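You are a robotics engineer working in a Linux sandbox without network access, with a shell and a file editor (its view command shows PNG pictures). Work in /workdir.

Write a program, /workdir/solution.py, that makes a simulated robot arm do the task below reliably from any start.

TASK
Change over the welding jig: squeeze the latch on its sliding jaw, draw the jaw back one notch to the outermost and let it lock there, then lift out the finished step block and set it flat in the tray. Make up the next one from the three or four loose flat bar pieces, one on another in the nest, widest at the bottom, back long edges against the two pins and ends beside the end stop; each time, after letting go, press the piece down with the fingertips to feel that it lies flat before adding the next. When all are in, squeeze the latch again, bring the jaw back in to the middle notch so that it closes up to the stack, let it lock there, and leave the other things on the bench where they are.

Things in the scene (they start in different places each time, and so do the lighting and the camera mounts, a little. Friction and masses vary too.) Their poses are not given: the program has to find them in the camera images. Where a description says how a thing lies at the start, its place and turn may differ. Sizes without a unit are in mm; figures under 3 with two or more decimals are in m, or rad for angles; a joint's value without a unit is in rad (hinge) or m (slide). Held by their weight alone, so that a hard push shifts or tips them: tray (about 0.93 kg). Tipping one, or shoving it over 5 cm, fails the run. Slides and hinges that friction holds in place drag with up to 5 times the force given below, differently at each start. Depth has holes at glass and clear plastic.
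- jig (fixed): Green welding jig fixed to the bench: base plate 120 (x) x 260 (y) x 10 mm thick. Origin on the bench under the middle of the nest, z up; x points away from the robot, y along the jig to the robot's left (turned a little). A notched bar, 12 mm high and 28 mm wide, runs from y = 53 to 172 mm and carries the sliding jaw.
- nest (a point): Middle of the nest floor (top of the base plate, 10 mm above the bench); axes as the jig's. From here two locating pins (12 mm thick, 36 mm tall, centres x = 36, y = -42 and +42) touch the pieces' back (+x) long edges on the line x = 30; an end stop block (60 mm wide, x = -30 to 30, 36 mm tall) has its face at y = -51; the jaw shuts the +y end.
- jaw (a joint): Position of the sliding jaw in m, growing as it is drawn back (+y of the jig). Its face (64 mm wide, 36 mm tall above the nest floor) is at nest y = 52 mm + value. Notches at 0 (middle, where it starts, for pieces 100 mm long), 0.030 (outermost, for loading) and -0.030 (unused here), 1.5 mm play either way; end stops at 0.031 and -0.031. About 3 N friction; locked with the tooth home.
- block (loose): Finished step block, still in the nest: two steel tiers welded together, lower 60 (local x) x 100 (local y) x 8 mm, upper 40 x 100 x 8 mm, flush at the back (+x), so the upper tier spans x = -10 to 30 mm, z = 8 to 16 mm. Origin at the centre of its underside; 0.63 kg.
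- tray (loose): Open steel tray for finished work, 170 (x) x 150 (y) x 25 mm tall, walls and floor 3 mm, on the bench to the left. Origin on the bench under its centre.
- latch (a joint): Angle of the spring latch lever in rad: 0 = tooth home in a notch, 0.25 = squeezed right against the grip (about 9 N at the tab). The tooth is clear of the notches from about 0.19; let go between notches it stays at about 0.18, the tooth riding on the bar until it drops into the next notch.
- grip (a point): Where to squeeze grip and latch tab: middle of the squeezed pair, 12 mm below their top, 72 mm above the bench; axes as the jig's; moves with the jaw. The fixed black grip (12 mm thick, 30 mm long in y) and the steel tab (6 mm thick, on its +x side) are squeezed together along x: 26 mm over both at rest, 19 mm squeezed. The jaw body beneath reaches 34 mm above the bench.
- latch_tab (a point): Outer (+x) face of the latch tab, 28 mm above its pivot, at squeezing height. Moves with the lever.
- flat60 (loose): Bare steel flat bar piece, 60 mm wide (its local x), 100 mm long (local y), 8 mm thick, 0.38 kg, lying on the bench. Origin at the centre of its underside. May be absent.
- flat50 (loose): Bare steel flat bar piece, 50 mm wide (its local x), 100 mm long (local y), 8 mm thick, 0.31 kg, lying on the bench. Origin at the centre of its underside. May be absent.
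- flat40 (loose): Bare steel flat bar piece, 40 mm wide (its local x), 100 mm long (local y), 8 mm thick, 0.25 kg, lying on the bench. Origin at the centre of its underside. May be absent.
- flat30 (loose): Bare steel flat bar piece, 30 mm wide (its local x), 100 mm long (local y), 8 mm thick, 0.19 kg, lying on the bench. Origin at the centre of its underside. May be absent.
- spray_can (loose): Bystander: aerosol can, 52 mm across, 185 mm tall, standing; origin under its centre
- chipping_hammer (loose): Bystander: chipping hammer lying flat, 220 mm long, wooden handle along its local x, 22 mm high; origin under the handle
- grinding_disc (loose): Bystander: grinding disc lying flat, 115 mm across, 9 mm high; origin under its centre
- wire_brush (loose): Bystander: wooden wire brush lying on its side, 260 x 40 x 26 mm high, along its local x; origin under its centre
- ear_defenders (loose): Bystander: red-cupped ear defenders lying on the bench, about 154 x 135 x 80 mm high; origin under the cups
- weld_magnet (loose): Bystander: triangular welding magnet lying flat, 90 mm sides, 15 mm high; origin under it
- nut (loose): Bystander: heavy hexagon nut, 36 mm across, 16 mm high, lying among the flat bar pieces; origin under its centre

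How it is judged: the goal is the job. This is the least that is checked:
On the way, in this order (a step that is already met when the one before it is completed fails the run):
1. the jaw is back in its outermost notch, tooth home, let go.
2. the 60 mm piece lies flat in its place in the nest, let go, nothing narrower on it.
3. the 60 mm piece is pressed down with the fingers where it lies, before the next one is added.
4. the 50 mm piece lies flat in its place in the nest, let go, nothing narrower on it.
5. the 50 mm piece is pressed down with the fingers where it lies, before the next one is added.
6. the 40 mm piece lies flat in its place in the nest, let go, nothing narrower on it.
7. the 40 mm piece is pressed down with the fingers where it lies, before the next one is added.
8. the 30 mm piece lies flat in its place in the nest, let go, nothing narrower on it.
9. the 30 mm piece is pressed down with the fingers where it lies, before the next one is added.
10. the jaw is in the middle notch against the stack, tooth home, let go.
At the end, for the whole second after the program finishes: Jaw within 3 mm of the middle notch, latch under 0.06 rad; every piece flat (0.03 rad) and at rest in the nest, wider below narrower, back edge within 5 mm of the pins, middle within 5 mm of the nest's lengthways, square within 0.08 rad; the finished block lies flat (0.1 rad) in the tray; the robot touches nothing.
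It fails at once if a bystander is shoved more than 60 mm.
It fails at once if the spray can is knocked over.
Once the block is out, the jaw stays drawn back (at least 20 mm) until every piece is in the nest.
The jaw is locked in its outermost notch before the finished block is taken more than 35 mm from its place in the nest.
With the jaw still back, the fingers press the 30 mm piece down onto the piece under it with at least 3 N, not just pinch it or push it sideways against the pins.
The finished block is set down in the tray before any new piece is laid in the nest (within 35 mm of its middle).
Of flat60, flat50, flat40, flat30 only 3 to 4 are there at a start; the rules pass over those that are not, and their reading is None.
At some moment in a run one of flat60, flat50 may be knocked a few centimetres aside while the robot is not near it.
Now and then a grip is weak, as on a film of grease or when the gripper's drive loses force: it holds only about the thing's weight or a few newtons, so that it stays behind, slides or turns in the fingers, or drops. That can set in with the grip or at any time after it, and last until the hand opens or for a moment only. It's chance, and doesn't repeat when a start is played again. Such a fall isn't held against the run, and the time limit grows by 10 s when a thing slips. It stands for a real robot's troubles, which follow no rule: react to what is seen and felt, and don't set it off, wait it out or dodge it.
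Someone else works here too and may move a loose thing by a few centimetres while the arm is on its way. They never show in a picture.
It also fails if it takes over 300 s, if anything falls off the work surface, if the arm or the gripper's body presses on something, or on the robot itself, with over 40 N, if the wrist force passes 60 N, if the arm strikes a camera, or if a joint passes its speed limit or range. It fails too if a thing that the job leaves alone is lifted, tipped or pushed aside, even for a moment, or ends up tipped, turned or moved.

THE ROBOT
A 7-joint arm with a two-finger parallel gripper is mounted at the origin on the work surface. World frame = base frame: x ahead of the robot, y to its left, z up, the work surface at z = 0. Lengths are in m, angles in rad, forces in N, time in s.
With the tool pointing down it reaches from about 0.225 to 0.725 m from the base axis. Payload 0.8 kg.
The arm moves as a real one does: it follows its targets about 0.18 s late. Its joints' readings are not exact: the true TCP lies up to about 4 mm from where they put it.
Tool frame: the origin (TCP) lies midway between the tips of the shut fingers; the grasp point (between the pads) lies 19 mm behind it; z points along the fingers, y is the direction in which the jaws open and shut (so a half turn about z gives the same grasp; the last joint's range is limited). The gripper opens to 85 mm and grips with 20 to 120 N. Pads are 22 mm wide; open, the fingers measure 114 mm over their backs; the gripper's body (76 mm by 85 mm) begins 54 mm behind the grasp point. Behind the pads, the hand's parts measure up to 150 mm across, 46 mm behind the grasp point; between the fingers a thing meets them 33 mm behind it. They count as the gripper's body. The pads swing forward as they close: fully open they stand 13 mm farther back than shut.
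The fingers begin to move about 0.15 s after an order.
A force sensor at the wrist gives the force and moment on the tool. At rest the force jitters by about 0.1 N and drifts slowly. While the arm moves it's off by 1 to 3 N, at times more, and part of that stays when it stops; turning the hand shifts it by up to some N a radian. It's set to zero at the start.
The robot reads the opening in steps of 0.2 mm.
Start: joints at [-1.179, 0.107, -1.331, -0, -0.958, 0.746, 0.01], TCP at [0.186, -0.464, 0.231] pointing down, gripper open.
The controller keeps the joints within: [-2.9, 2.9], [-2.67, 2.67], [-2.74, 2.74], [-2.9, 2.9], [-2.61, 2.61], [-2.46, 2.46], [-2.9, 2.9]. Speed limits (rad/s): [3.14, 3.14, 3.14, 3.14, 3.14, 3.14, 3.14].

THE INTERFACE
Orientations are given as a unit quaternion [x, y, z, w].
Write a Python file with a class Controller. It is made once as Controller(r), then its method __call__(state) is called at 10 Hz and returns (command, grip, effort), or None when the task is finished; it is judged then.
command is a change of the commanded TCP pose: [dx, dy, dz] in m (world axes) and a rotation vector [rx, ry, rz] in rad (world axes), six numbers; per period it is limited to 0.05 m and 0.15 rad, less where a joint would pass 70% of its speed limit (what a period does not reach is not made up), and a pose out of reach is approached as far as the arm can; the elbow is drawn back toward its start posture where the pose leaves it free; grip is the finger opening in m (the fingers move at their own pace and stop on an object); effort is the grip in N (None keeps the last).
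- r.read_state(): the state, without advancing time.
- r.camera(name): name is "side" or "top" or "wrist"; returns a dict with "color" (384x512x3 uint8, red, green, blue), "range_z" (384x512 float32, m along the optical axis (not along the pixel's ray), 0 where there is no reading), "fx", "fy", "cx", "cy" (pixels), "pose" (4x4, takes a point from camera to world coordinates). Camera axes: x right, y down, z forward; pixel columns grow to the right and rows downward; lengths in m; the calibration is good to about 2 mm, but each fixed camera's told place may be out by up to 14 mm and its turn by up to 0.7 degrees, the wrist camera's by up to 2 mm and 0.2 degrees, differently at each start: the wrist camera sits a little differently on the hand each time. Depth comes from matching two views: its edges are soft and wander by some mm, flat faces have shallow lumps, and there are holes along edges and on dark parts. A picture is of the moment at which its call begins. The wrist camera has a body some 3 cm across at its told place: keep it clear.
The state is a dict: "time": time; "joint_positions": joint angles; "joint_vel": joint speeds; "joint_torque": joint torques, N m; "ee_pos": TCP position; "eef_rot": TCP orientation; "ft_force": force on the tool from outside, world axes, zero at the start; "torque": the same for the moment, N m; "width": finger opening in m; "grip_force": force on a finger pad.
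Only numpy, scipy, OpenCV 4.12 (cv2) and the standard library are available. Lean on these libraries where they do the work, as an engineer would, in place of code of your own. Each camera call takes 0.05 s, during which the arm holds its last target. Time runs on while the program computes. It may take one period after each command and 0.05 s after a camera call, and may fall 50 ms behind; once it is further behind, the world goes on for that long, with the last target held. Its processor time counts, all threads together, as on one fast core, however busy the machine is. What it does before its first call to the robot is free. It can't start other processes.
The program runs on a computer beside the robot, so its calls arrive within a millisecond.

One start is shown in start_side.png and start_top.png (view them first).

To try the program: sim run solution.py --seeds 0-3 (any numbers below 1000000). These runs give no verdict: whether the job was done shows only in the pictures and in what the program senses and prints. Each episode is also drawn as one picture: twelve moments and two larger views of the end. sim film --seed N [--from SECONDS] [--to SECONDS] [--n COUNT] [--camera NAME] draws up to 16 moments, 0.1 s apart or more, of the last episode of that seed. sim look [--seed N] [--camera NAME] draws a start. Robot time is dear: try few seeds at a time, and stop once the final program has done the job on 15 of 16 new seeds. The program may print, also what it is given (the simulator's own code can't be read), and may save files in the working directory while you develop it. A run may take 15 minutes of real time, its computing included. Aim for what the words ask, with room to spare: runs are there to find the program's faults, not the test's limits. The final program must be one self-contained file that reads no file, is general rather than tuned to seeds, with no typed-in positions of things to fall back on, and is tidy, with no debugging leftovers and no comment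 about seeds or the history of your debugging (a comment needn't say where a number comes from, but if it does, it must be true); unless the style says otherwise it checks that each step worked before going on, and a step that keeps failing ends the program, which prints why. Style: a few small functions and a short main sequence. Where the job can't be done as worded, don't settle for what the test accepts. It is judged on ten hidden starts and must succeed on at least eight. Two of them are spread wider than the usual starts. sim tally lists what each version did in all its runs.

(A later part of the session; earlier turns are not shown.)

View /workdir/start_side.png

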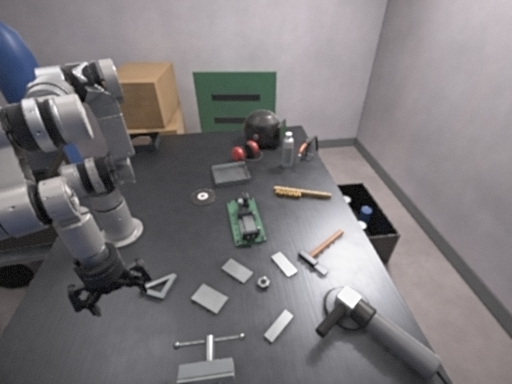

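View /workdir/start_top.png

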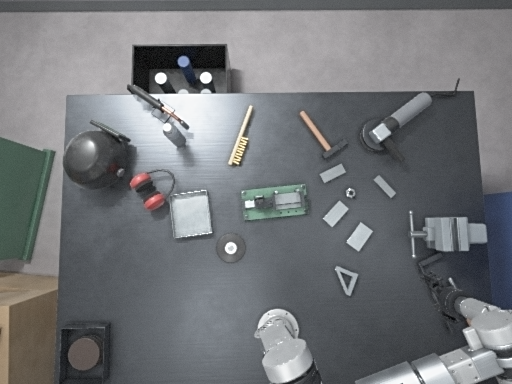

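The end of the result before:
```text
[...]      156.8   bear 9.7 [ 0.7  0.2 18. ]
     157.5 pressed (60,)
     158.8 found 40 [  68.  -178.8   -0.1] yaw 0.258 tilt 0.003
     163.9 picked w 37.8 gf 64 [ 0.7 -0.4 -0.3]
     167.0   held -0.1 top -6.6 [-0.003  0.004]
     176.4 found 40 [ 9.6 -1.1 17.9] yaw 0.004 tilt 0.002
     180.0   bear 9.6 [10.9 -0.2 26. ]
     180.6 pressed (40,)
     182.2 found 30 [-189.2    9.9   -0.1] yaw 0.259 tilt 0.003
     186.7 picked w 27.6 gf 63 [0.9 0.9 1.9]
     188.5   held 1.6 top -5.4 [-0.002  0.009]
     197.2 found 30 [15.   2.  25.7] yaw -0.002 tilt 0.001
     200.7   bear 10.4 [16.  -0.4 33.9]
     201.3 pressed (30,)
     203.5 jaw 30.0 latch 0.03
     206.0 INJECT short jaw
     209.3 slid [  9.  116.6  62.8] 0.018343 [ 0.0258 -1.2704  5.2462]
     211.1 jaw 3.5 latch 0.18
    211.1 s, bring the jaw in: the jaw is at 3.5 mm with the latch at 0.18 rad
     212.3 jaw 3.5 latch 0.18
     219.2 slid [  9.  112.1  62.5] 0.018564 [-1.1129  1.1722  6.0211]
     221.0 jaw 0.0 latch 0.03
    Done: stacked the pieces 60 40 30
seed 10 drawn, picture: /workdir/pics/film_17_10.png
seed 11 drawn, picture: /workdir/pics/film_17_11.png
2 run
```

```bash
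cd /workdir; cat solution.py | head -420; awk 'length>120{print FILENAME": "FNR": "length}' solution.py; wc -l solution.py; python3 -m pyflakes solution.py
```

```bash
cd /workdir; tail -n +421 solution.py; python3 - <<'E'
import glob,pickle,numpy as np
for f in glob.glob('d/0*/trace.pk'):
    T=pickle.load(open(f,'rb'))[0];print(T[:,-1].min().round(2),T[:,-1].max().round(2),np.hypot(T[:,1],T[:,2]).max().round(3),end=' | ')
E
```

```text
"""Change over the welding jig: open the jaw, take the block to the tray, stack the flats, shut the jaw.

Things are found in the wrist camera's depth pictures; the last millimetres are done by feel.
Every action is a generator that yields one robot command per period. Units are m, rad and N.
"""
from collections import namedtuple

import cv2
import numpy as np
from scipy import ndimage, optimize
from scipy.spatial.transform import Rotation

MM = 1e-3
UP = np.array([0.0, 0.0, 1.0])
TRIES = 6

# Shapes are lists of boxes (x0, x1, y0, y1, z0, z1) in the thing's own frame.
JIG = MM * np.array([(-60, 60, -80, 180, 0, 10), (-14, 14, 53, 172, 0, 22), (-23, 23, 170, 179, 0, 28),
                     (-30, 30, -63, -51, 0, 46), (30.7, 41.3, -47.3, -36.7, 0, 46), (30.7, 41.3, 36.7, 47.3, 0, 46)])
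JAW = MM * np.array([(-32, 32, 52, 62, 10, 46), (-19, 19, 62, 131, 10, 34), (-3, 3, 62, 78, 34, 44),
                     (0, 12, 97, 127, 34, 84)])
TAB, TAB_PIVOT = MM * np.array([(-3, 3, -15, 15, 14, 39)]), MM * np.array([23, 112, 44])
BLOCK = MM * np.array([(-30, 30, -50, 50, 0, 8), (-10, 30, -50, 50, 8, 16)])
UPPER_TIER = MM * np.array([10, 0, 8])     # middle of its underside, in the block's frame
TRAY = MM * np.array([(-85, 85, -75, 75, 0, 3), (-87, 87, -77, -70, 0, 15), (-87, 87, 70, 77, 0, 15),
                      (-87, -80, -77, 77, 0, 15), (80, 87, -77, 77, 0, 15)])     # walls as blurred in a depth picture
WIDTHS = (60, 50, 40, 30)
LENGTH, THICK = 100 * MM, 8 * MM
NEST_Z, BAR_Z, PINS_X, STOP_Y = 10 * MM, 22 * MM, 30 * MM, -51 * MM
GRIP = MM * np.array([9.5, 112, 72])
OUTER_NOTCH, MIDDLE_NOTCH = 30 * MM, 0.0

OPEN = 85 * MM
EFFORT, PRESS_FORCE = 60, 10
TIP_GAP = 1.3 * MM      # the fingertips stay this far above a held piece's underside
SWEEP = np.arange(-1.05, 0.95, 0.28)     # bearings from the base at which the camera views the bench
CELL, MAP_CORNER, MAP_SHAPE = 2 * MM, np.array([0.0, -0.8]), (450, 800)

Part = namedtuple("Part", "pose boxes")
Face = namedtuple("Face", "pose width height")


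class Setback(Exception):
    """One try at a step did not work."""


class GiveUp(Exception):
    """The job cannot be finished."""


# ---------------------------------------------------------------- geometry

def frame(position, yaw=0.0):
    pose = np.eye(4)
    pose[:3, :3] = Rotation.from_euler("z", yaw).as_matrix()
    pose[:3, 3] = position
    return pose


def at(pose, x=0.0, y=0.0, z=0.0):
    return pose[:3, :3] @ (x, y, z) + pose[:3, 3]


def local(pose, points):
    return (points - pose[:3, 3]) @ pose[:3, :3]


def over(pose, box, point):
    x, y, _ = local(pose, point)
    return box[0] < x < box[1] and box[2] < y < box[3]


def yaw_of(pose):
    return np.arctan2(pose[1, 0], pose[0, 0])


def tilt_of(pose):
    return np.arccos(min(pose[2, 2], 1.0))


def wrap(angle, period=np.pi):
    return (angle + period / 2) % period - period / 2


def lean(normal):
    """Rotation vector that turns the vertical onto the normal."""
    return Rotation.align_vectors([normal], [UP])[0].as_rotvec()


def flat_shape(width):
    return MM * np.array([(-width / 2, width / 2, -50, 50, 0, 8)])


def tip_setback(opening):
    """How far the fingertips stand behind the TCP at this opening."""
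    return MM * np.interp(opening / MM, (0, 30, 45, 60, 72, 85), (0, 0.45, 2.15, 5.0, 8.25, 12.85))


def cells(points):
    """Index of the bench map's cells under the points."""
    index = np.clip((points[..., :2] - MAP_CORNER) / CELL, 0, np.array(MAP_SHAPE) - 1).astype(int)
    return index[..., 0], index[..., 1]


def map_points(mask):
    """Points on the bench in the middle of the marked cells."""
    return np.pad(MAP_CORNER + (np.argwhere(mask) + 0.5) * CELL, ((0, 0), (0, 1)))


# ---------------------------------------------------------------- seeing

class View:
    """A wrist picture as points in the arm's frame, levelled on the bench, with the hand masked out."""

    def __init__(self, picture, state, z_bias):
        depth, camera, tcp = picture["range_z"], picture["pose"], np.array(state["ee_pos"])
        holes = depth <= 0
        nearest = ndimage.distance_transform_edt(holes, return_distances=False, return_indices=True)
        depth = depth[tuple(nearest)]
        v, u = np.indices(depth.shape)
        rays = np.dstack([(u - picture["cx"]) / picture["fx"], (v - picture["cy"]) / picture["fy"],
                          np.ones(depth.shape)]) @ camera[:3, :3].T
        points = camera[:3, 3] + rays * depth[..., None]
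        in_tool = (points - tcp + z_bias * UP) @ Rotation.from_quat(state["eef_rot"]).as_matrix()
        x, y, z = np.moveaxis(in_tool, 2, 0)
        hand = (abs(x) < 0.075) & (z < 0.015) & (abs(y) < state["width"] / 2 + 0.02 - np.minimum(z, 0))
        between_pads = ~holes & (abs(y) < 7 * MM) & (abs(z) < 0.025) & (x > -0.015)
        self.in_hand = in_tool[between_pads] + tip_setback(state["width"]) * UP     # z = 0 at the fingertips
        self.clear = ~ndimage.maximum_filter(hand, 13)
        self.valid = self.clear & ~holes

        normal, on_bench = bench_plane(points[self.valid][::7])
        level = Rotation.from_rotvec(-lean(normal)).as_matrix()
        self.eye = tcp + level @ (camera[:3, 3] - tcp) + z_bias * UP
        self.floor = (tcp + level @ (on_bench - tcp))[2] + z_bias
        self.rays = (rays @ level.T).astype(np.float32)
        self.points = self.eye + self.rays * depth[..., None]
        self.height = (self.points[..., 2] - self.floor).astype(np.float32)
        self.pixel_size = depth / picture["fx"]
        self.map = np.full(MAP_SHAPE, np.nan)
        np.fmax.at(self.map, cells(self.points[self.valid]), self.height[self.valid])

    def render(self, parts, window=np.s_[:, :]):
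        """Height above the bench that each pixel would show if only the parts stood on it."""
        rays = self.rays[window]
        depth = np.float32(self.floor - self.eye[2]) / rays[..., 2]
        for pose, boxes in parts:
            inverse = 1 / (np.tensordot(pose[:3, :3].T.astype(np.float32), rays, (1, 2)) + np.float32(1e-12))
            for box in boxes:
                sides = (box.reshape(3, 2) - local(pose, self.eye)[:, None]).astype(np.float32)
                a, b = (sides[:, k, None, None] * inverse for k in (0, 1))
                enter, leave = np.minimum(a, b).max(0), np.maximum(a, b).min(0)
                depth = np.where(enter < leave, np.minimum(depth, enter), depth)
        return np.float32(self.eye[2] - self.floor) + depth * rays[..., 2]

    def misfit_function(self, expected, others, margin):
        """A function giving the mean height error of parts laid in the picture near the expected ones."""
        window = ndimage.find_objects(ndimage.maximum_filter(self.render(expected) > MM, 2 * margin).astype(int))[0]
        behind, seen, valid = self.render(others, window), self.height[window], self.valid[window]

        def misfit(parts):
            model = cv2.GaussianBlur(np.maximum(behind, self.render(parts, window)), None, 1.5)
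            return np.minimum(abs(model - seen), 12 * MM)[valid].mean()
        return misfit

    def fit(self, part, others=()):
        """Slide and turn the part in its own plane until it matches the picture."""
        misfit = self.misfit_function([part], others, 12)

        def moved(p):
            return Part(part.pose @ frame((p[0] * MM, p[1] * MM, 0), p[2] / 100), part.boxes)
        best = optimize.minimize(lambda p: misfit([moved(p)]), np.zeros(3), method="Nelder-Mead",
                                 options=dict(initial_simplex=np.vstack([np.zeros(3), 3 * np.eye(3)]), xatol=0.15))
        return moved(best.x)

    def shows(self, part, others=()):
        """Whether the heights are as expected nearly everywhere the part should be seen."""
        model = self.render([part, *others])
        own = ndimage.minimum_filter(model > self.render(others) + MM, 5) & self.valid
        return own.sum() > 100 and np.mean(abs(model - self.height)[own] < 3.5 * MM) > 0.75

    def faces(self, known=()):
        """Plane rectangles of a flat's size that are not part of the known things."""
        smooth = cv2.GaussianBlur(self.height, None, 1.2)
        slope = np.hypot(*np.gradient(smooth)) / self.pixel_size
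        new = self.clear & (smooth > ndimage.maximum_filter(self.render(known), 3) + 4 * MM)
        labels, _ = ndimage.label(ndimage.minimum_filter(new & (slope < 0.8), 3))
        found = (self.face(labels == k, new) for k in np.flatnonzero(np.bincount(labels.ravel()) > 400)[1:])
        return [face for face in found if face]

    def face(self, core, allowed):
        centre, normal = plane_through(self.points[core])
        rim = cv2.dilate(core.astype(np.uint8), np.ones((11, 11), np.uint8)).astype(bool)
        cut_off = rim.sum() > (rim & self.clear)[1:-1, 1:-1].sum()
        rays = self.rays[rim & allowed & (abs((self.points - centre) @ normal) < THICK / 2)]
        if cut_off or len(rays) < core.sum() or normal[2] < 0.6:
            return None
        pose = frame(centre)
        pose[:3, :3] = Rotation.from_rotvec(lean(normal)).as_matrix()
        outline = local(pose, self.eye + rays * ((centre - self.eye) @ normal / (rays @ normal))[:, None])[:, :2]
        spread, axes = np.linalg.eigh(np.cov(outline.T))
        width, length = np.sqrt(12 * spread)
        if abs(length - LENGTH) > 12 * MM or not 25 * MM < width < 65 * MM:
            return None
        pose = pose @ frame((*outline.mean(0), 0), wrap(np.arctan2(axes[1, 0], axes[0, 0])))
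        return Face(pose, min(WIDTHS, key=lambda w: abs(w * MM - width)), pose[2, 3] - self.floor)


def plane_through(points):
    centre = points.mean(0)
    normal = np.linalg.eigh(np.cov(points.T))[1][:, 0]
    return centre, normal * np.sign(normal[2])


def bench_plane(points):
    points = points[abs(points[:, 2]) < 0.03]
    centre, normal = np.percentile(points[:, 2], 30) * UP, UP
    for band in MM * np.array([5, 4, 3, 2.5, 2]):
        centre, normal = plane_through(points[abs((points - centre) @ normal) < band])
    return normal, centre


def locate(heights, boxes, yaws, near=None):
    """Where the shape best explains a height map. Returns the share explained and the pose."""
    seen = np.isfinite(heights).astype(np.float32)
    heights = np.clip(np.nan_to_num(heights), 0, boxes[:, 5].max()).astype(np.float32)
    radius = int(np.hypot(abs(boxes[:, :2]).max(), abs(boxes[:, 2:4]).max()) / CELL)
    offsets = CELL * np.mgrid[-radius:radius + 1, -radius:radius + 1, 0:1][..., 0].transpose(1, 2, 0)
    allowed = True
    if near is not None:
        allowed = np.hypot(*(np.indices(MAP_SHAPE) - np.reshape(cells(at(near)), (2, 1, 1)))) < 0.08 / CELL
    best = (0, None)
    for yaw in yaws:
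        x, y, _ = np.moveaxis(local(frame(0, yaw), offsets), 2, 0)
        shape = np.max([z1 * ((x > x0) & (x < x1) & (y > y0) & (y < y1)) for x0, x1, y0, y1, _, z1 in boxes], axis=0)
        agreement, clutter, expected = (cv2.filter2D(image, -1, kernel.astype(np.float32), borderType=cv2.BORDER_CONSTANT)
                                        for image, kernel in ((heights, shape), (heights ** 2, shape > 0), (seen, shape ** 2)))
        share = allowed * (2 * agreement - clutter) / np.maximum(expected, 0.4 * (shape ** 2).sum())
        if share.max() > best[0]:
            best = (share.max(), frame(map_points(share == share.max())[0], yaw))
    return best


def flats_on_bench(views, jig):
    """The flats lying on the bench beside the jig, by width, each from its closest sighting."""
    sightings = [(np.linalg.norm(at(face.pose) - view.eye), face) for view in views for face in view.faces()
                 if abs(face.height - THICK) < 2 * MM and tilt_of(face.pose) < 0.06
                 and not over(jig, JIG[0], at(face.pose))]
    sightings.sort(key=lambda sighting: -sighting[0])
    return {face.width: Part(face.pose @ frame(-THICK * UP), flat_shape(face.width)) for _, face in sightings}


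def nearest(faces, pose):
    return min(faces, key=lambda face: np.linalg.norm(at(face.pose) - at(pose)))


def free_places(heights):
    """Points on the bench with room around them for a flat and the fingers."""
    seen = ndimage.maximum_filter(~np.isnan(heights), 5)
    taken = ndimage.minimum_filter(np.nan_to_num(heights) > 5 * MM, 2)
    return map_points(ndimage.distance_transform_edt(seen & ~taken) * CELL > 0.085)


def choose_grip(view, part):
    """Shift along the part and gap at its sides that keep the hand off other things; None if there is no room."""
    half, shifts = part.boxes[0, 1] / MM, np.arange(-39, 40, 3)
    x, y, z = local(part.pose, view.points[view.valid][::3]).T / MM
    beside = (z > 4.5) & (abs(x) > half + 4) & (abs(x) < 90) & (abs(y) < 90)
    x, y, z = x[beside], y[beside], z[beside]
    across = abs(x) - half - np.interp(z, (16, 30, 55), (8, 15, 33))     # the hand grows thicker and wider upward
    along = abs(y - shifts[:, None]) - np.interp(z, (40, 65), (11, 38))
    options = [(room + gap / 3 - abs(shift) / 8, shift * MM, gap * MM) for gap in (8, 6, 4)
               for shift, room in zip(shifts, np.maximum(across - gap, along).min(axis=1, initial=5)) if room > 0]
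    return max(options)[1:] if options else None


def way_out(heights, part, floor):
    """The shortest free slide after which a hemmed-in part has room for the fingers."""
    half = part.boxes[0, 1]
    lowest = part.pose[2, 3] - abs(part.pose[2, :2]) @ (half, LENGTH / 2) - floor
    points = map_points(np.nan_to_num(heights) > lowest + 5 * MM)
    points = local(frame(at(part.pose), yaw_of(part.pose)), points)[:, :2]
    points = points[np.any(abs(points) > (half + 5 * MM, LENGTH / 2 + 5 * MM), axis=1)]
    slides = []
    for angle in np.arange(8) * np.pi / 4:
        for distance in MM * np.arange(20, 121, 10):
            x, y = abs(points - distance * np.array([np.cos(angle), np.sin(angle)])).T
            if np.sum((x < half - 2 * MM) & (y < LENGTH / 2)) > 4:
                break
            if np.sum((x < half + 22 * MM) & (y < 20 * MM)) < 3:
                slides.append((distance, angle))
                break
    if not slides:
        raise Setback("it is hemmed in")
    distance, angle = min(slides)
    return at(frame(0, yaw_of(part.pose) + angle), x=distance)


def held_offset(view):
    """How far the held thing's middle lies from the TCP along the tool's x; None if it hangs askew or low."""
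    points = view.in_hand[view.in_hand[:, 0] < 0.02]
    if len(points) < 200:
        return None
    points = points[abs(points[:, 2] - np.median(points[:, 2])) < 3 * MM]
    centre, normal = plane_through(points)
    if normal[2] < np.cos(0.05) or centre[2] > -3.5 * MM:
        return None
    top = view.in_hand[abs((view.in_hand - centre) @ normal) < 4 * MM]
    return np.percentile(top[:, 0], 99.5) + MM - LENGTH / 2


# ---------------------------------------------------------------- moving

def hand_rotation(goal):
    return Rotation.from_rotvec([*goal[3:5], 0]) * Rotation.from_euler("z", goal[5]) * Rotation.from_quat([1, 0, 0, 0])


def hand_goal(position, yaw, normal=UP):
    """A goal is position, lean and yaw. The yaw is kept to what the last joint can reach."""
    bearing = np.arctan2(position[1], position[0])
    return np.array([*position, *lean(normal)[:2], np.clip(yaw, bearing - 2.75, bearing + 2.75)])


def yaw_across(pose):
    """The hand's yaw for gripping across the pose's x axis, with the camera on the robot's right."""
    usual = np.arctan2(pose[1, 3], pose[0, 3]) - 1.15
    upright = Rotation.from_rotvec(-lean(pose[:3, 2])).as_matrix() @ pose[:3, :3]
    return usual + wrap(yaw_of(upright) - np.pi / 2 - usual)


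class Arm:
    """Moves, guarded moves, looks and grips; keeps a height map of the bench up to date.

    The arm is springy and sags under a load, so exact moves are corrected from the measured position.
    """

    def __init__(self, robot):
        self.robot = robot
        self.state = robot.read_state()
        self.goal = self.measured()
        self.opening = self.slack = OPEN    # the opening ordered, and the one to let go with
        self.held = None                    # width of the thing in the fingers
        self.hang = 0.0                     # how far it reaches below the gripped bar
        self.z_bias = 0.0
        self.map = np.full(MAP_SHAPE, np.nan)

    position = property(lambda self: np.array(self.state["ee_pos"]))
    force = property(lambda self: np.array(self.state["ft_force"]))
    width = property(lambda self: self.state["width"])

    def measured(self):
        rotation = Rotation.from_quat(self.state["eef_rot"]) * Rotation.from_quat([1, 0, 0, 0])
        tilt = lean(rotation.apply(UP))
        yaw = yaw_of((Rotation.from_rotvec(-tilt) * rotation).as_matrix())
        bearing = np.arctan2(self.position[1], self.position[0])
        return np.array([*self.position, *tilt[:2], bearing + wrap(yaw - bearing, 2 * np.pi)])

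    def step(self, goal):
        turn = (hand_rotation(goal) * hand_rotation(self.goal).inv()).as_rotvec()
        command, self.goal = np.r_[goal[:3] - self.goal[:3], turn], goal
        yield command, self.opening, EFFORT
        if self.held and self.width < self.held - 7 * MM:
            self.held = None
            raise Setback("it slipped out of the fingers")

    def shift(self, offset):
        yield from self.step(self.goal + np.r_[offset, 0, 0, 0])

    def wait(self, periods):
        for _ in range(periods):
            yield from self.step(self.goal)

    def settle(self):
        for _ in range(12):
            yield from self.wait(1)
            if np.abs(self.state["joint_vel"]).max() < 0.012:
                return

    def glide(self, goal, speed=0.3):
        """Straight move with a soft start and stop; halts if the hand runs into something."""
        start, before = self.goal, self.force
        goal = np.r_[goal, start[len(goal):]]
        distance, turn = np.linalg.norm((goal - start)[:3]), np.linalg.norm((goal - start)[3:])
        seconds = max(1.57 * distance / speed, 1.57 * turn / 1.3, np.sqrt(4 * distance))
        for phase in np.linspace(0, np.pi, int(seconds * 10) + 2)[1:]:
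            yield from self.step(start + (goal - start) * (1 - np.cos(phase)) / 2)
            if np.linalg.norm(self.force - before) > 22:
                yield from self.shift(self.position - self.goal[:3])
                raise Setback("the hand ran into something")

    def aim(self, target):
        """Take out the small difference that is left between the measured position and the target."""
        yield from self.wait(2)
        for _ in range(8):
            error = target[:3] - self.position
            if np.linalg.norm(error * (0.6, 0.6, 1)) < 0.4 * MM:
                break
            yield from self.shift(np.clip(0.3 * error, -MM, MM))
        self.goal = np.r_[target[:3], self.goal[3:]]

    def feel(self, direction, reach, pace=1.5 * MM, threshold=2.5):
        """Creep along a line until something resists, and rest on it. Returns whether it did."""
        rest, start, sag = self.force, self.position, self.position - self.goal[:3]
        steps = max(int(np.ceil(reach / pace)), 1)
        for advance in [reach / steps] * steps + [0, 0]:
            astray = start - self.position
            yield from self.shift(direction * advance + 0.2 * (astray - direction * (astray @ direction)))
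            if (rest - self.force) @ direction > threshold:
                yield from self.shift(direction * ((self.position - sag - self.goal[:3]) @ direction + 0.5 * MM))
                yield from self.wait(1)
                return True
        return False

    def comply(self, rest, periods):
        """Give way to sideways forces."""
        for _ in range(periods):
            yield from self.shift(np.clip(0.2 * (self.force - rest), -1.5, 1.5) * (MM, MM, 0))

    def fingers(self, opening):
        self.opening = opening
solution.py: 236: 122
solution.py: 237: 127
solution.py: 484: 123
solution.py: 642: 121
solution.py: 775: 124
solution.py: 829: 122
874 solution.py
```

```text
        yield from self.wait(2)
        for _ in range(15):
            before = self.width
            yield from self.wait(1)
            if abs(self.width - before) < 0.3 * MM:
                return

    def let_go(self):
        self.held = None
        yield from self.fingers(self.slack)
        yield from self.rise()

    def rise(self):
        yield from self.glide([*self.goal[:2], max(self.goal[2], 0.11)])

    def safe_height(self, start, end):
        """Lowest TCP height at which fingers, load, hand and camera clear the mapped things on the way."""
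        x, y = np.mgrid[-60:112:4, -84:85:4].reshape(2, -1) * MM
        low = (abs(x) < 58 * MM) & (abs(y) < (self.held or OPEN) / 2 + 22 * MM)
        rise = np.where(low, 0, np.where(x < 45 * MM, 55 * MM, 115 * MM))
        outline, heights = np.c_[x, y, 0 * x], np.nan_to_num(self.map)
        return 14 * MM + self.hang + max((heights[cells(hand_rotation(g).apply(outline) + g[:3])] - rise).max()
                             for g in np.linspace(start, end, 25))

    def travel(self, goal):
        """Go to the goal or above it, rising first if anything stands in the way."""
        height = self.safe_height(self.goal, goal)
        if self.goal[2] < height:
            yield from self.glide([*self.goal[:2], height])
        yield from self.glide([*goal[:2], max(goal[2], height), *goal[3:]], 0.25 if self.held else 0.3)

    def look(self):
        yield from self.settle()
        self.goal = self.measured()
        view = View(self.robot.camera("wrist"), self.state, self.z_bias)
        self.map = np.where(np.isnan(view.map), self.map, view.map)
        return view

    def look_at(self, pose, height=0.125):
        """Look down on the pose with the hand turned as for gripping there."""
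        yaw = yaw_across(pose)
        yield from self.travel(hand_goal(at(frame((*pose[:2, 3], height), yaw), x=-0.04), yaw))
        return (yield from self.look())

    def bear_down(self, goal, slide=(0.0, 0.0, 0.0)):
        """Press on the place with the shut fingertips, then slide them along if asked. Returns the force felt."""
        self.opening = self.slack = 0.0
        yield from self.glide([*goal[:2], goal[2] + 0.04, *goal[3:]])
        yield from self.glide([*goal[:2], goal[2] + 6 * MM], 0.1)
        yield from self.settle()
        rest = self.force[2]
        yield from self.feel(-UP, 12 * MM)
        steps = int(np.linalg.norm(slide) / (2.5 * MM))
        for drift in [0.0] * 12 + [np.divide(slide, max(steps, 1))] * steps:
            lacking = PRESS_FORCE - (self.force[2] - rest)
            yield from self.shift(drift - UP * np.clip(0.1 * lacking, -1, 1) * MM)
        return self.force[2] - rest

    def clear_of_camera(self, grasp):
        """The same grip with the hand turned half round, if that keeps the camera off something tall."""
        turned = hand_goal(grasp[:3], grasp[5] + np.pi)
        turned[3:5] = grasp[3:5]
        in_reach = np.isclose(turned[5], grasp[5] + np.pi)
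        return turned if in_reach and self.safe_height(turned, turned) < self.safe_height(grasp, grasp) - 5 * MM else grasp

    def pick(self, view, part, hang=0.0):
        """Grip the part across its width, as near its middle as there is room for the fingers."""
        width, normal, yaw = 2 * part.boxes[0, 1], part.pose[:3, 2], yaw_across(part.pose)
        grip = choose_grip(view, part)
        if not grip:
            slide = way_out(self.map, part, view.floor)
            yield from self.bear_down(hand_goal(at(part.pose, z=THICK), yaw), slide)
            raise Setback("there was no room for the fingers, so it was drawn clear")
        shift, gap = grip
        self.opening = self.slack = width + 2 * gap
        grasp = self.clear_of_camera(hand_goal(at(part.pose, y=shift, z=TIP_GAP - tip_setback(width)), yaw, normal))
        if abs(grasp[5] - self.goal[5]) > 0.5:
            yield from self.travel(hand_goal([*grasp[:2], self.goal[2]], grasp[5]))
        back = np.r_[normal, 0, 0, 0]
        yield from self.glide(grasp + 0.045 * back)
        if not (yield from self.look()).shows(part):
            raise Setback("it has moved")
        yield from self.glide(grasp + 0.02 * back, 0.1)
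        yield from self.aim(grasp + 0.02 * back)
        if not (yield from self.feel(-normal, 0.019, 2.5 * MM, 4.0)):
            yield from self.glide(grasp)
            yield from self.aim(grasp)
        if (self.position - grasp[:3]) @ normal > 4 * MM:
            raise Setback("a finger came down on something")
        yield from self.fingers(0.0)
        if abs(self.width + 2 * MM - width) > 3 * MM:
            raise Setback("the fingers did not close on it")
        self.held, self.hang, self.slack = width, hang, width + 20 * MM

    def set_down(self, spot, yaw):
        """Lower the held thing onto the level surface at the spot and let go."""
        goal = hand_goal(spot + (self.hang + TIP_GAP - tip_setback(self.held)) * UP, yaw)
        yield from self.travel(goal + np.r_[0.04 * UP, 0, 0, 0])
        if held_offset((yield from self.look())) is not None:
            yield from self.glide([*goal[:2], goal[2] + 9 * MM], 0.1)
            yield from self.settle()
        yield from self.feel(-UP, self.goal[2] - goal[2] + 8 * MM, 2 * MM, 5.0)
        yield from self.let_go()


# ---------------------------------------------------------------- the job

class Controller:
    def __init__(self, robot):
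        self.arm = Arm(robot)
        self.jig = self.tray = self.block = None
        self.jaw, self.latch = MIDDLE_NOTCH, 0.0
        self.loose, self.stack = {}, {}     # the flats by width: still to lay in, and laid in and pressed
        self.commands = self.main()

    def __call__(self, state):
        self.arm.state = state
        try:
            return next(self.commands, None)
        except (GiveUp, Setback) as reason:
            print("Stopped:", reason)
            return None

    def main(self):
        yield from self.survey()
        yield from self.measure_jig()
        yield from self.insist("draw the jaw back", self.move_jaw, OUTER_NOTCH)
        yield from self.insist("take the block to the tray", self.unload_block)
        for _ in range(3 * len(WIDTHS)):
            yield from self.insist("lay in the next piece", self.add_piece)
            if not self.loose and (yield from self.close_up()):
                print("Done: stacked the pieces", *self.stack)
                return
        raise GiveUp("the stack does not stay in place")

    def close_up(self):
        """Bring the jaw in if the stack stands as it should. Returns whether it still does afterwards."""
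        if not (yield from self.review_stack()):
            return False
        yield from self.insist("bring the jaw in", self.move_jaw, MIDDLE_NOTCH)
        if (yield from self.review_stack()):
            return True
        yield from self.insist("draw the jaw back", self.move_jaw, OUTER_NOTCH)
        return False

    def insist(self, name, attempt, *arguments):
        """Repeat a step, which checks its own result, until it works."""
        for _ in range(TRIES):
            try:
                return (yield from attempt(*arguments))
            except Setback as reason:
                print(f"{self.arm.state['time']:.1f} s, {name}: {reason}")
                yield from self.arm.let_go()
        raise GiveUp(f"could not {name} in {TRIES} tries")

    # -------- finding things

    def jaw_parts(self, jaw, latch):
        slide, lever = self.jig @ frame((0, jaw, 0)), frame(TAB_PIVOT)
        lever[:3, :3] = Rotation.from_euler("y", -latch).as_matrix()
        return [Part(slide, JAW), Part(slide @ lever, TAB)]

    def jig_parts(self):
        return [Part(self.jig, JIG), *self.jaw_parts(self.jaw, self.latch)]

    def jig_goal(self, x, y, z):
        return hand_goal(at(self.jig, x, y, z), yaw_of(self.jig) - np.pi / 2)

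    def near_nest(self, points):
        x, y, _ = local(self.jig, points).T
        return (abs(x) < 0.13) & (abs(y) < 0.1)

    def under_hand(self):
        return frame((*self.arm.position[:2], self.jig[2, 3]), self.arm.goal[5] + np.pi / 2)

    def sweep(self, bearings, radius):
        views = []
        for bearing in bearings:
            yield from self.arm.glide(hand_goal(at(frame(0.26 * UP, bearing), x=radius), bearing - np.pi / 2))
            views.append((yield from self.arm.look()))
        return views

    def survey(self):
        """Sweep the camera over the reachable bench; sweep back too unless all four flats were seen."""
        views = yield from self.sweep(SWEEP, 0.48)
        loaded_jig = np.vstack([JIG, JAW, BLOCK + NEST_Z * np.array([0, 0, 0, 0, 1, 1])])
        jig_share, self.jig = locate(self.arm.map, loaded_jig, np.arange(-0.8, 0.81, 0.05))
        tray_share, self.tray = locate(self.arm.map, TRAY, np.arange(-1.57, 1.57, 0.07))
        if min(jig_share, tray_share) < 0.55:
            raise GiveUp("the jig or the tray is not in sight")
        self.loose = flats_on_bench(views, self.jig)
        if len(self.loose) < len(WIDTHS):
            views += yield from self.sweep(SWEEP[4::-1] + 0.14, 0.53)
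            self.loose = flats_on_bench(views, self.jig)
        if len(self.loose) < 3:
            raise GiveUp(f"only {len(self.loose)} flat pieces are in sight")

    def look_at_nest(self):
        yield from self.arm.travel(self.jig_goal(8 * MM, 30 * MM, 0.13))
        return (yield from self.arm.look())

    def measure_jig(self):
        """Fit the jig from close by, then touch the block in it to correct the camera's heights."""
        arm = self.arm
        view = yield from self.look_at_nest()
        self.jig[2, 3] = view.floor
        for _ in range(2):
            self.block = view.fit(Part(self.jig @ frame(NEST_Z * UP), BLOCK), self.jig_parts())
            self.jig = view.fit(Part(self.jig, np.vstack([JIG, JAW])), [self.block]).pose
        arm.opening = 0.0
        top = NEST_Z + BLOCK[-1, 5]
        yield from arm.glide(self.jig_goal(10 * MM, 0, top + 8 * MM), 0.15)
        yield from arm.settle()
        if not (yield from arm.feel(-UP, 18 * MM)):
            raise GiveUp("the block is not where it was seen")
        arm.z_bias = local(self.jig, arm.position)[2] - top
        self.jig[2, 3] += arm.z_bias
        self.block.pose[2, 3] += arm.z_bias
        yield from arm.rise()

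    def search(self, last_seen, recognise):
        """Look where a thing was last known, then around there, then along the bench. Returns the view and the thing."""
        self.arm.opening = OPEN
        if np.hypot(*local(self.jig, at(last_seen))[:2]) < 0.04:
            view = yield from self.look_at_nest()
        else:
            view = yield from self.arm.look_at(last_seen)
        part = recognise(view, last_seen)
        around = [at(last_seen) + (0, side, 0) for side in (0, -0.09, 0.09)]
        for place in around + [at(frame(0, bearing), x=0.48) for bearing in SWEEP[-2::-1]]:
            if part:
                break
            view = yield from self.arm.look_at(frame(place), 0.23)
            part = recognise(view, last_seen)
        if not part:
            raise Setback("it is not in sight")
        if np.linalg.norm(at(part.pose) - view.eye) > 0.29:
            view = yield from self.arm.look_at(part.pose)
            part = recognise(view, part.pose) or part
        return view, part

    def find_flat(self, width):
        known = self.jig_parts() + list(self.stack.values())
        known += [part for w, part in self.loose.items() if w != width and not self.near_nest(at(part.pose))]

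        def recognise(view, near):
            faces = [f for f in view.faces(known) if f.width == width and f.height < 0.06 and not self.in_tray(f.pose)]
            if faces:
                return view.fit(Part(nearest(faces, near).pose @ frame(-THICK * UP), flat_shape(width)), known)
        view, self.loose[width] = yield from self.search(self.loose[width].pose, recognise)
        return view

    def find_block(self):
        known = self.jig_parts()

        def recognise(view, near):
            faces = [f for f in view.faces(known) if f.width == 40 and f.height > 12 * MM]
            if faces:
                tier = nearest(faces, near).pose @ frame(-THICK * UP)
                turns = [Part(tier @ frame(0, turn) @ frame(-UPPER_TIER), BLOCK) for turn in (0, np.pi)]
                misfit = view.misfit_function(turns, known, 4)
                return view.fit(min(turns, key=lambda part: misfit([part])), known)
        view, self.block = yield from self.search(self.block.pose, recognise)
        return view

    # -------- the jaw

    def read_jaw(self):
        """Measure the jaw's position and the latch's angle from above the grip."""
        self.arm.opening = OPEN
        yield from self.arm.travel(self.jig_goal(GRIP[0], GRIP[1] + self.jaw + 0.02, 0.14))
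        view = yield from self.arm.look()
        ends = self.jaw_parts(-5 * MM, 0) + self.jaw_parts(32 * MM, 0)
        misfit = view.misfit_function(ends, [Part(self.jig, JIG), self.block, *self.stack.values()], 4)
        self.jaw = min(MM * np.arange(-5, 33, 0.5), key=lambda jaw: misfit(self.jaw_parts(jaw, 0)))
        self.latch = min(np.arange(0, 0.25, 0.03), key=lambda latch: misfit(self.jaw_parts(self.jaw, latch)))

    def move_jaw(self, notch):
        arm = self.arm
        yield from self.read_jaw()
        arm.opening = arm.slack = 48 * MM
        x, y, z = GRIP + (2 * MM, self.jaw, -10 * MM)
        yield from arm.glide(self.jig_goal(x, y, z + 45 * MM))
        yield from arm.glide(self.jig_goal(x, y, z), 0.1)
        yield from arm.settle()
        rest = arm.force
        arm.opening = 0.0
        yield from arm.comply(rest, 9)
        if not 14 * MM < arm.width < 21 * MM:
            raise Setback("the latch did not squeeze")
        yield from self.slide_jaw(notch - self.jaw, rest)
        yield from arm.let_go()
        self.jaw = notch
        yield from self.read_jaw()
        if self.latch > 0.1 or abs(self.jaw - notch) > 2.5 * MM:
            raise Setback(f"the jaw is at {self.jaw / MM:.1f} mm with the latch at {self.latch:.2f} rad")

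    def slide_jaw(self, distance, rest):
        """Draw the squeezed grip along the bar until it has gone the distance or is stopped."""
        arm, start = self.arm, self.arm.position
        across, way = self.jig[:3, 0], np.sign(distance) * self.jig[:3, 1]
        for _ in range(70):
            force, left = arm.force - rest, abs(distance) - (arm.position - start) @ way
            if left < 0.4 * MM or -force @ way > 28:
                break
            pace = np.clip(left / 7 - 0.2 * MM, 0.3 * MM, 2.5 * MM)
            yield from arm.shift(way * pace + across * np.clip(0.1 * force @ across, -0.5, 0.5) * MM)
        yield from arm.shift(way * ((arm.position - arm.goal[:3]) @ way))
        yield from arm.wait(2)
        yield from arm.comply(rest, 3)

    # -------- the block

    def in_tray(self, pose):
        return over(self.tray, TRAY[0], at(pose))

    def unload_block(self):
        view = yield from self.find_block()
        if not self.block_in_tray(view):
            yield from self.arm.pick(view, Part(self.block.pose @ frame(UPPER_TIER), flat_shape(40)), THICK)
            try:
                yield from self.carry_block()
            finally:
                self.block = Part(self.under_hand(), BLOCK)
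            if not self.block_in_tray((yield from self.find_block())):
                raise Setback("it does not lie flat in the tray")

    def block_in_tray(self, view):
        pose = self.block.pose
        return self.in_tray(pose) and tilt_of(pose) < 0.05 and abs(pose[2, 3] - view.floor - TRAY[0, 5]) < 2 * MM

    def carry_block(self):
        """Draw the block out at the nest's open front and take it round the jaw, low over the bench."""
        arm, yaw = self.arm, yaw_of(self.jig) - np.pi / 2
        x, y, z = local(self.jig, arm.position)
        if np.hypot(x - UPPER_TIER[0], y) < 0.01:
            yield from arm.glide(self.jig_goal(x - 3 * MM, y + 0.5 * MM, z + 20 * MM), 0.05)
            yield from arm.glide(self.jig_goal(-0.085, y + 3 * MM, z + 28 * MM), 0.2)
            yield from arm.travel(self.jig_goal(-0.085, min(local(self.jig, at(self.tray))[1], 0.24), 0.05))
        else:
            yield from arm.glide(arm.goal[:3] + 20 * MM * UP, 0.05)
        yaw += wrap(yaw_of(self.tray) - yaw, np.pi / 2)
        yield from arm.travel(hand_goal(at(self.tray, z=0.065), yaw))
        view = yield from arm.look()
        share, tray = locate(view.map, TRAY, yaw_of(self.tray) + np.arange(-0.49, 0.5, 0.07), self.tray)
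        if share > 0.6:
            self.tray = tray
        spot = frame(at(self.tray, z=view.floor + TRAY[0, 5]), yaw)
        yield from arm.set_down(at(spot, x=-(held_offset(view) or 0)), yaw)

    # -------- the stack

    def seat(self, width):
        """Where the piece belongs, in the jig's frame."""
        return np.array([PINS_X - width * MM / 2, STOP_Y + LENGTH / 2, NEST_Z + THICK * sum(w > width for w in self.stack)])

    def seated(self, part, width, leeway=1.0):
        x, y, z = local(self.jig, at(part.pose)) - self.seat(width) - (0, 1.5 * MM, 0)
        errors = np.abs([x, y, z, wrap(yaw_of(part.pose) - yaw_of(self.jig)), tilt_of(part.pose)])
        return np.all(errors < leeway * np.array([2.5 * MM, 3 * MM, 2.5 * MM, 0.03, 0.03]))

    def stack_stands(self, view):
        for width, part in self.stack.items():
            others = self.jig_parts() + [other for w, other in self.stack.items() if w != width]
            if not (view.shows(part, others) and self.seated(view.fit(part, others), width, 1.5)):
                return False
        return True

    def review_stack(self):
        """Count pieces as loose again, from the top down, until the rest stands as it should. True if all does."""
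        view = yield from self.look_at_nest()
        count = len(self.stack)
        while not self.stack_stands(view):
            width, part = self.stack.popitem()
            self.loose[width] = part
        return len(self.stack) == count

    def add_piece(self):
        """Lay the widest loose piece in its place and press it down, after clearing other pieces out of the way."""
        *narrower, width = sorted(self.loose)
        for other in narrower:
            if self.near_nest(at(self.loose[other].pose)):
                yield from self.move_piece((yield from self.find_flat(other)), other, self.set_aside)
        view = yield from self.find_flat(width)
        if not self.seated(self.loose[width], width):
            yield from self.move_piece(view, width, self.lay_in)
            yield from self.find_flat(width)
            if not self.seated(self.loose[width], width):
                raise Setback(f"the {width} mm piece does not lie in its place")
        yield from self.press(width)
        self.stack[width] = self.loose.pop(width)

    def move_piece(self, view, width, deliver):
        """Pick the piece up and deliver it, remembering where the hand last had it."""
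        arm = self.arm
        yield from arm.pick(view, self.loose[width])
        try:
            yield from arm.glide(arm.goal[:3] + 20 * MM * UP, 0.1)
            trouble = yield from deliver(width)
        finally:
            self.loose[width] = Part(self.under_hand(), flat_shape(width))
        if trouble:
            yield from self.review_stack()
            raise Setback(trouble)

    def set_aside(self, width):
        """Put the held piece on the nearest free place within easy reach."""
        spots = free_places(self.arm.map)
        spots = spots[(abs(np.hypot(*spots.T[:2]) - 0.47) < 0.17) & (np.linalg.norm(spots - at(self.jig), axis=1) > 0.19)]
        if not len(spots):
            raise GiveUp(f"there is no free place on the bench for the {width} mm piece")
        spot = spots[np.linalg.norm(spots - self.arm.position, axis=1).argmin()]
        yield from self.arm.set_down(spot + self.jig[2, 3] * UP, yaw_across(frame(spot)))

    def lay_in(self, width):
        """Take the held piece in through the nest's open front. If that cannot be, set it aside and return why."""
        arm = self.arm
        x, y, _ = local(self.jig, arm.position)
        front = -0.064 - width * MM / 2
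        if x > front and y < -0.1:
            yield from arm.travel(self.jig_goal(front, -0.13, 0.04))
        yield from arm.travel(self.jig_goal(front, 5 * MM, 0.045))
        view = yield from arm.look()
        offset = held_offset(view)
        if offset is not None and abs(offset) < 17 * MM and self.stack_stands(view):
            yield from self.locate_by_feel(width, offset)
            return None
        yield from self.set_aside(width)
        return "the piece is not held squarely, or the stack has been disturbed"

    def locate_by_feel(self, width, offset):
        """Feel for the end stop while above the notched bar, then for the stack's top, then for the pins."""
        arm, across, along = self.arm, self.jig[:3, 0], self.jig[:3, 1]
        x, y, z = self.seat(width)
        entry = self.jig_goal(x - 5 * MM, y + offset + 6 * MM, max(z, BAR_Z) + 6 * MM + TIP_GAP - tip_setback(arm.held))
        yield from arm.glide(entry, 0.15)
        yield from arm.aim(entry)
        yield from arm.feel(-along, 13 * MM)
        yield from arm.aim(arm.position + 1.2 * MM * along)
        yield from arm.feel(-UP, max(BAR_Z - z, 0) + 12 * MM)
        yield from arm.aim(arm.position + 1.0 * MM * UP)
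        yield from arm.feel(across, 14 * MM)
        yield from arm.feel(-UP, 5 * MM, 1.0 * MM)
        yield from arm.let_go()

    def press(self, width):
        """Press on the piece's middle with the shut fingertips; it lies flat if its top is at the right height."""
        arm = self.arm
        x, y, z = self.seat(width) + THICK * UP
        pressed = yield from arm.bear_down(self.jig_goal(x, y, z))
        proud = local(self.jig, arm.position)[2] - z
        yield from arm.rise()
        if pressed < 5 or abs(proud) > 1.5 * MM:
            raise Setback(f"pressed with {pressed:.1f} N, the {width} mm piece's top is {proud / MM:.1f} mm off")
0.01 2.46 0.684 | -0.02 2.61 0.72 | 0.01 2.38 0.698 | 0.01 2.47 0.672 | 0.01 2.58 0.663 | 0.01 2.01 0.682 | -0.38 2.4 0.683 | -2.23 2.52 0.695 | -2.29 2.28 0.643 | 0.01 2.33 0.688 | -0.18 2.36 0.698 | -0.35 2.6 0.631 |
```

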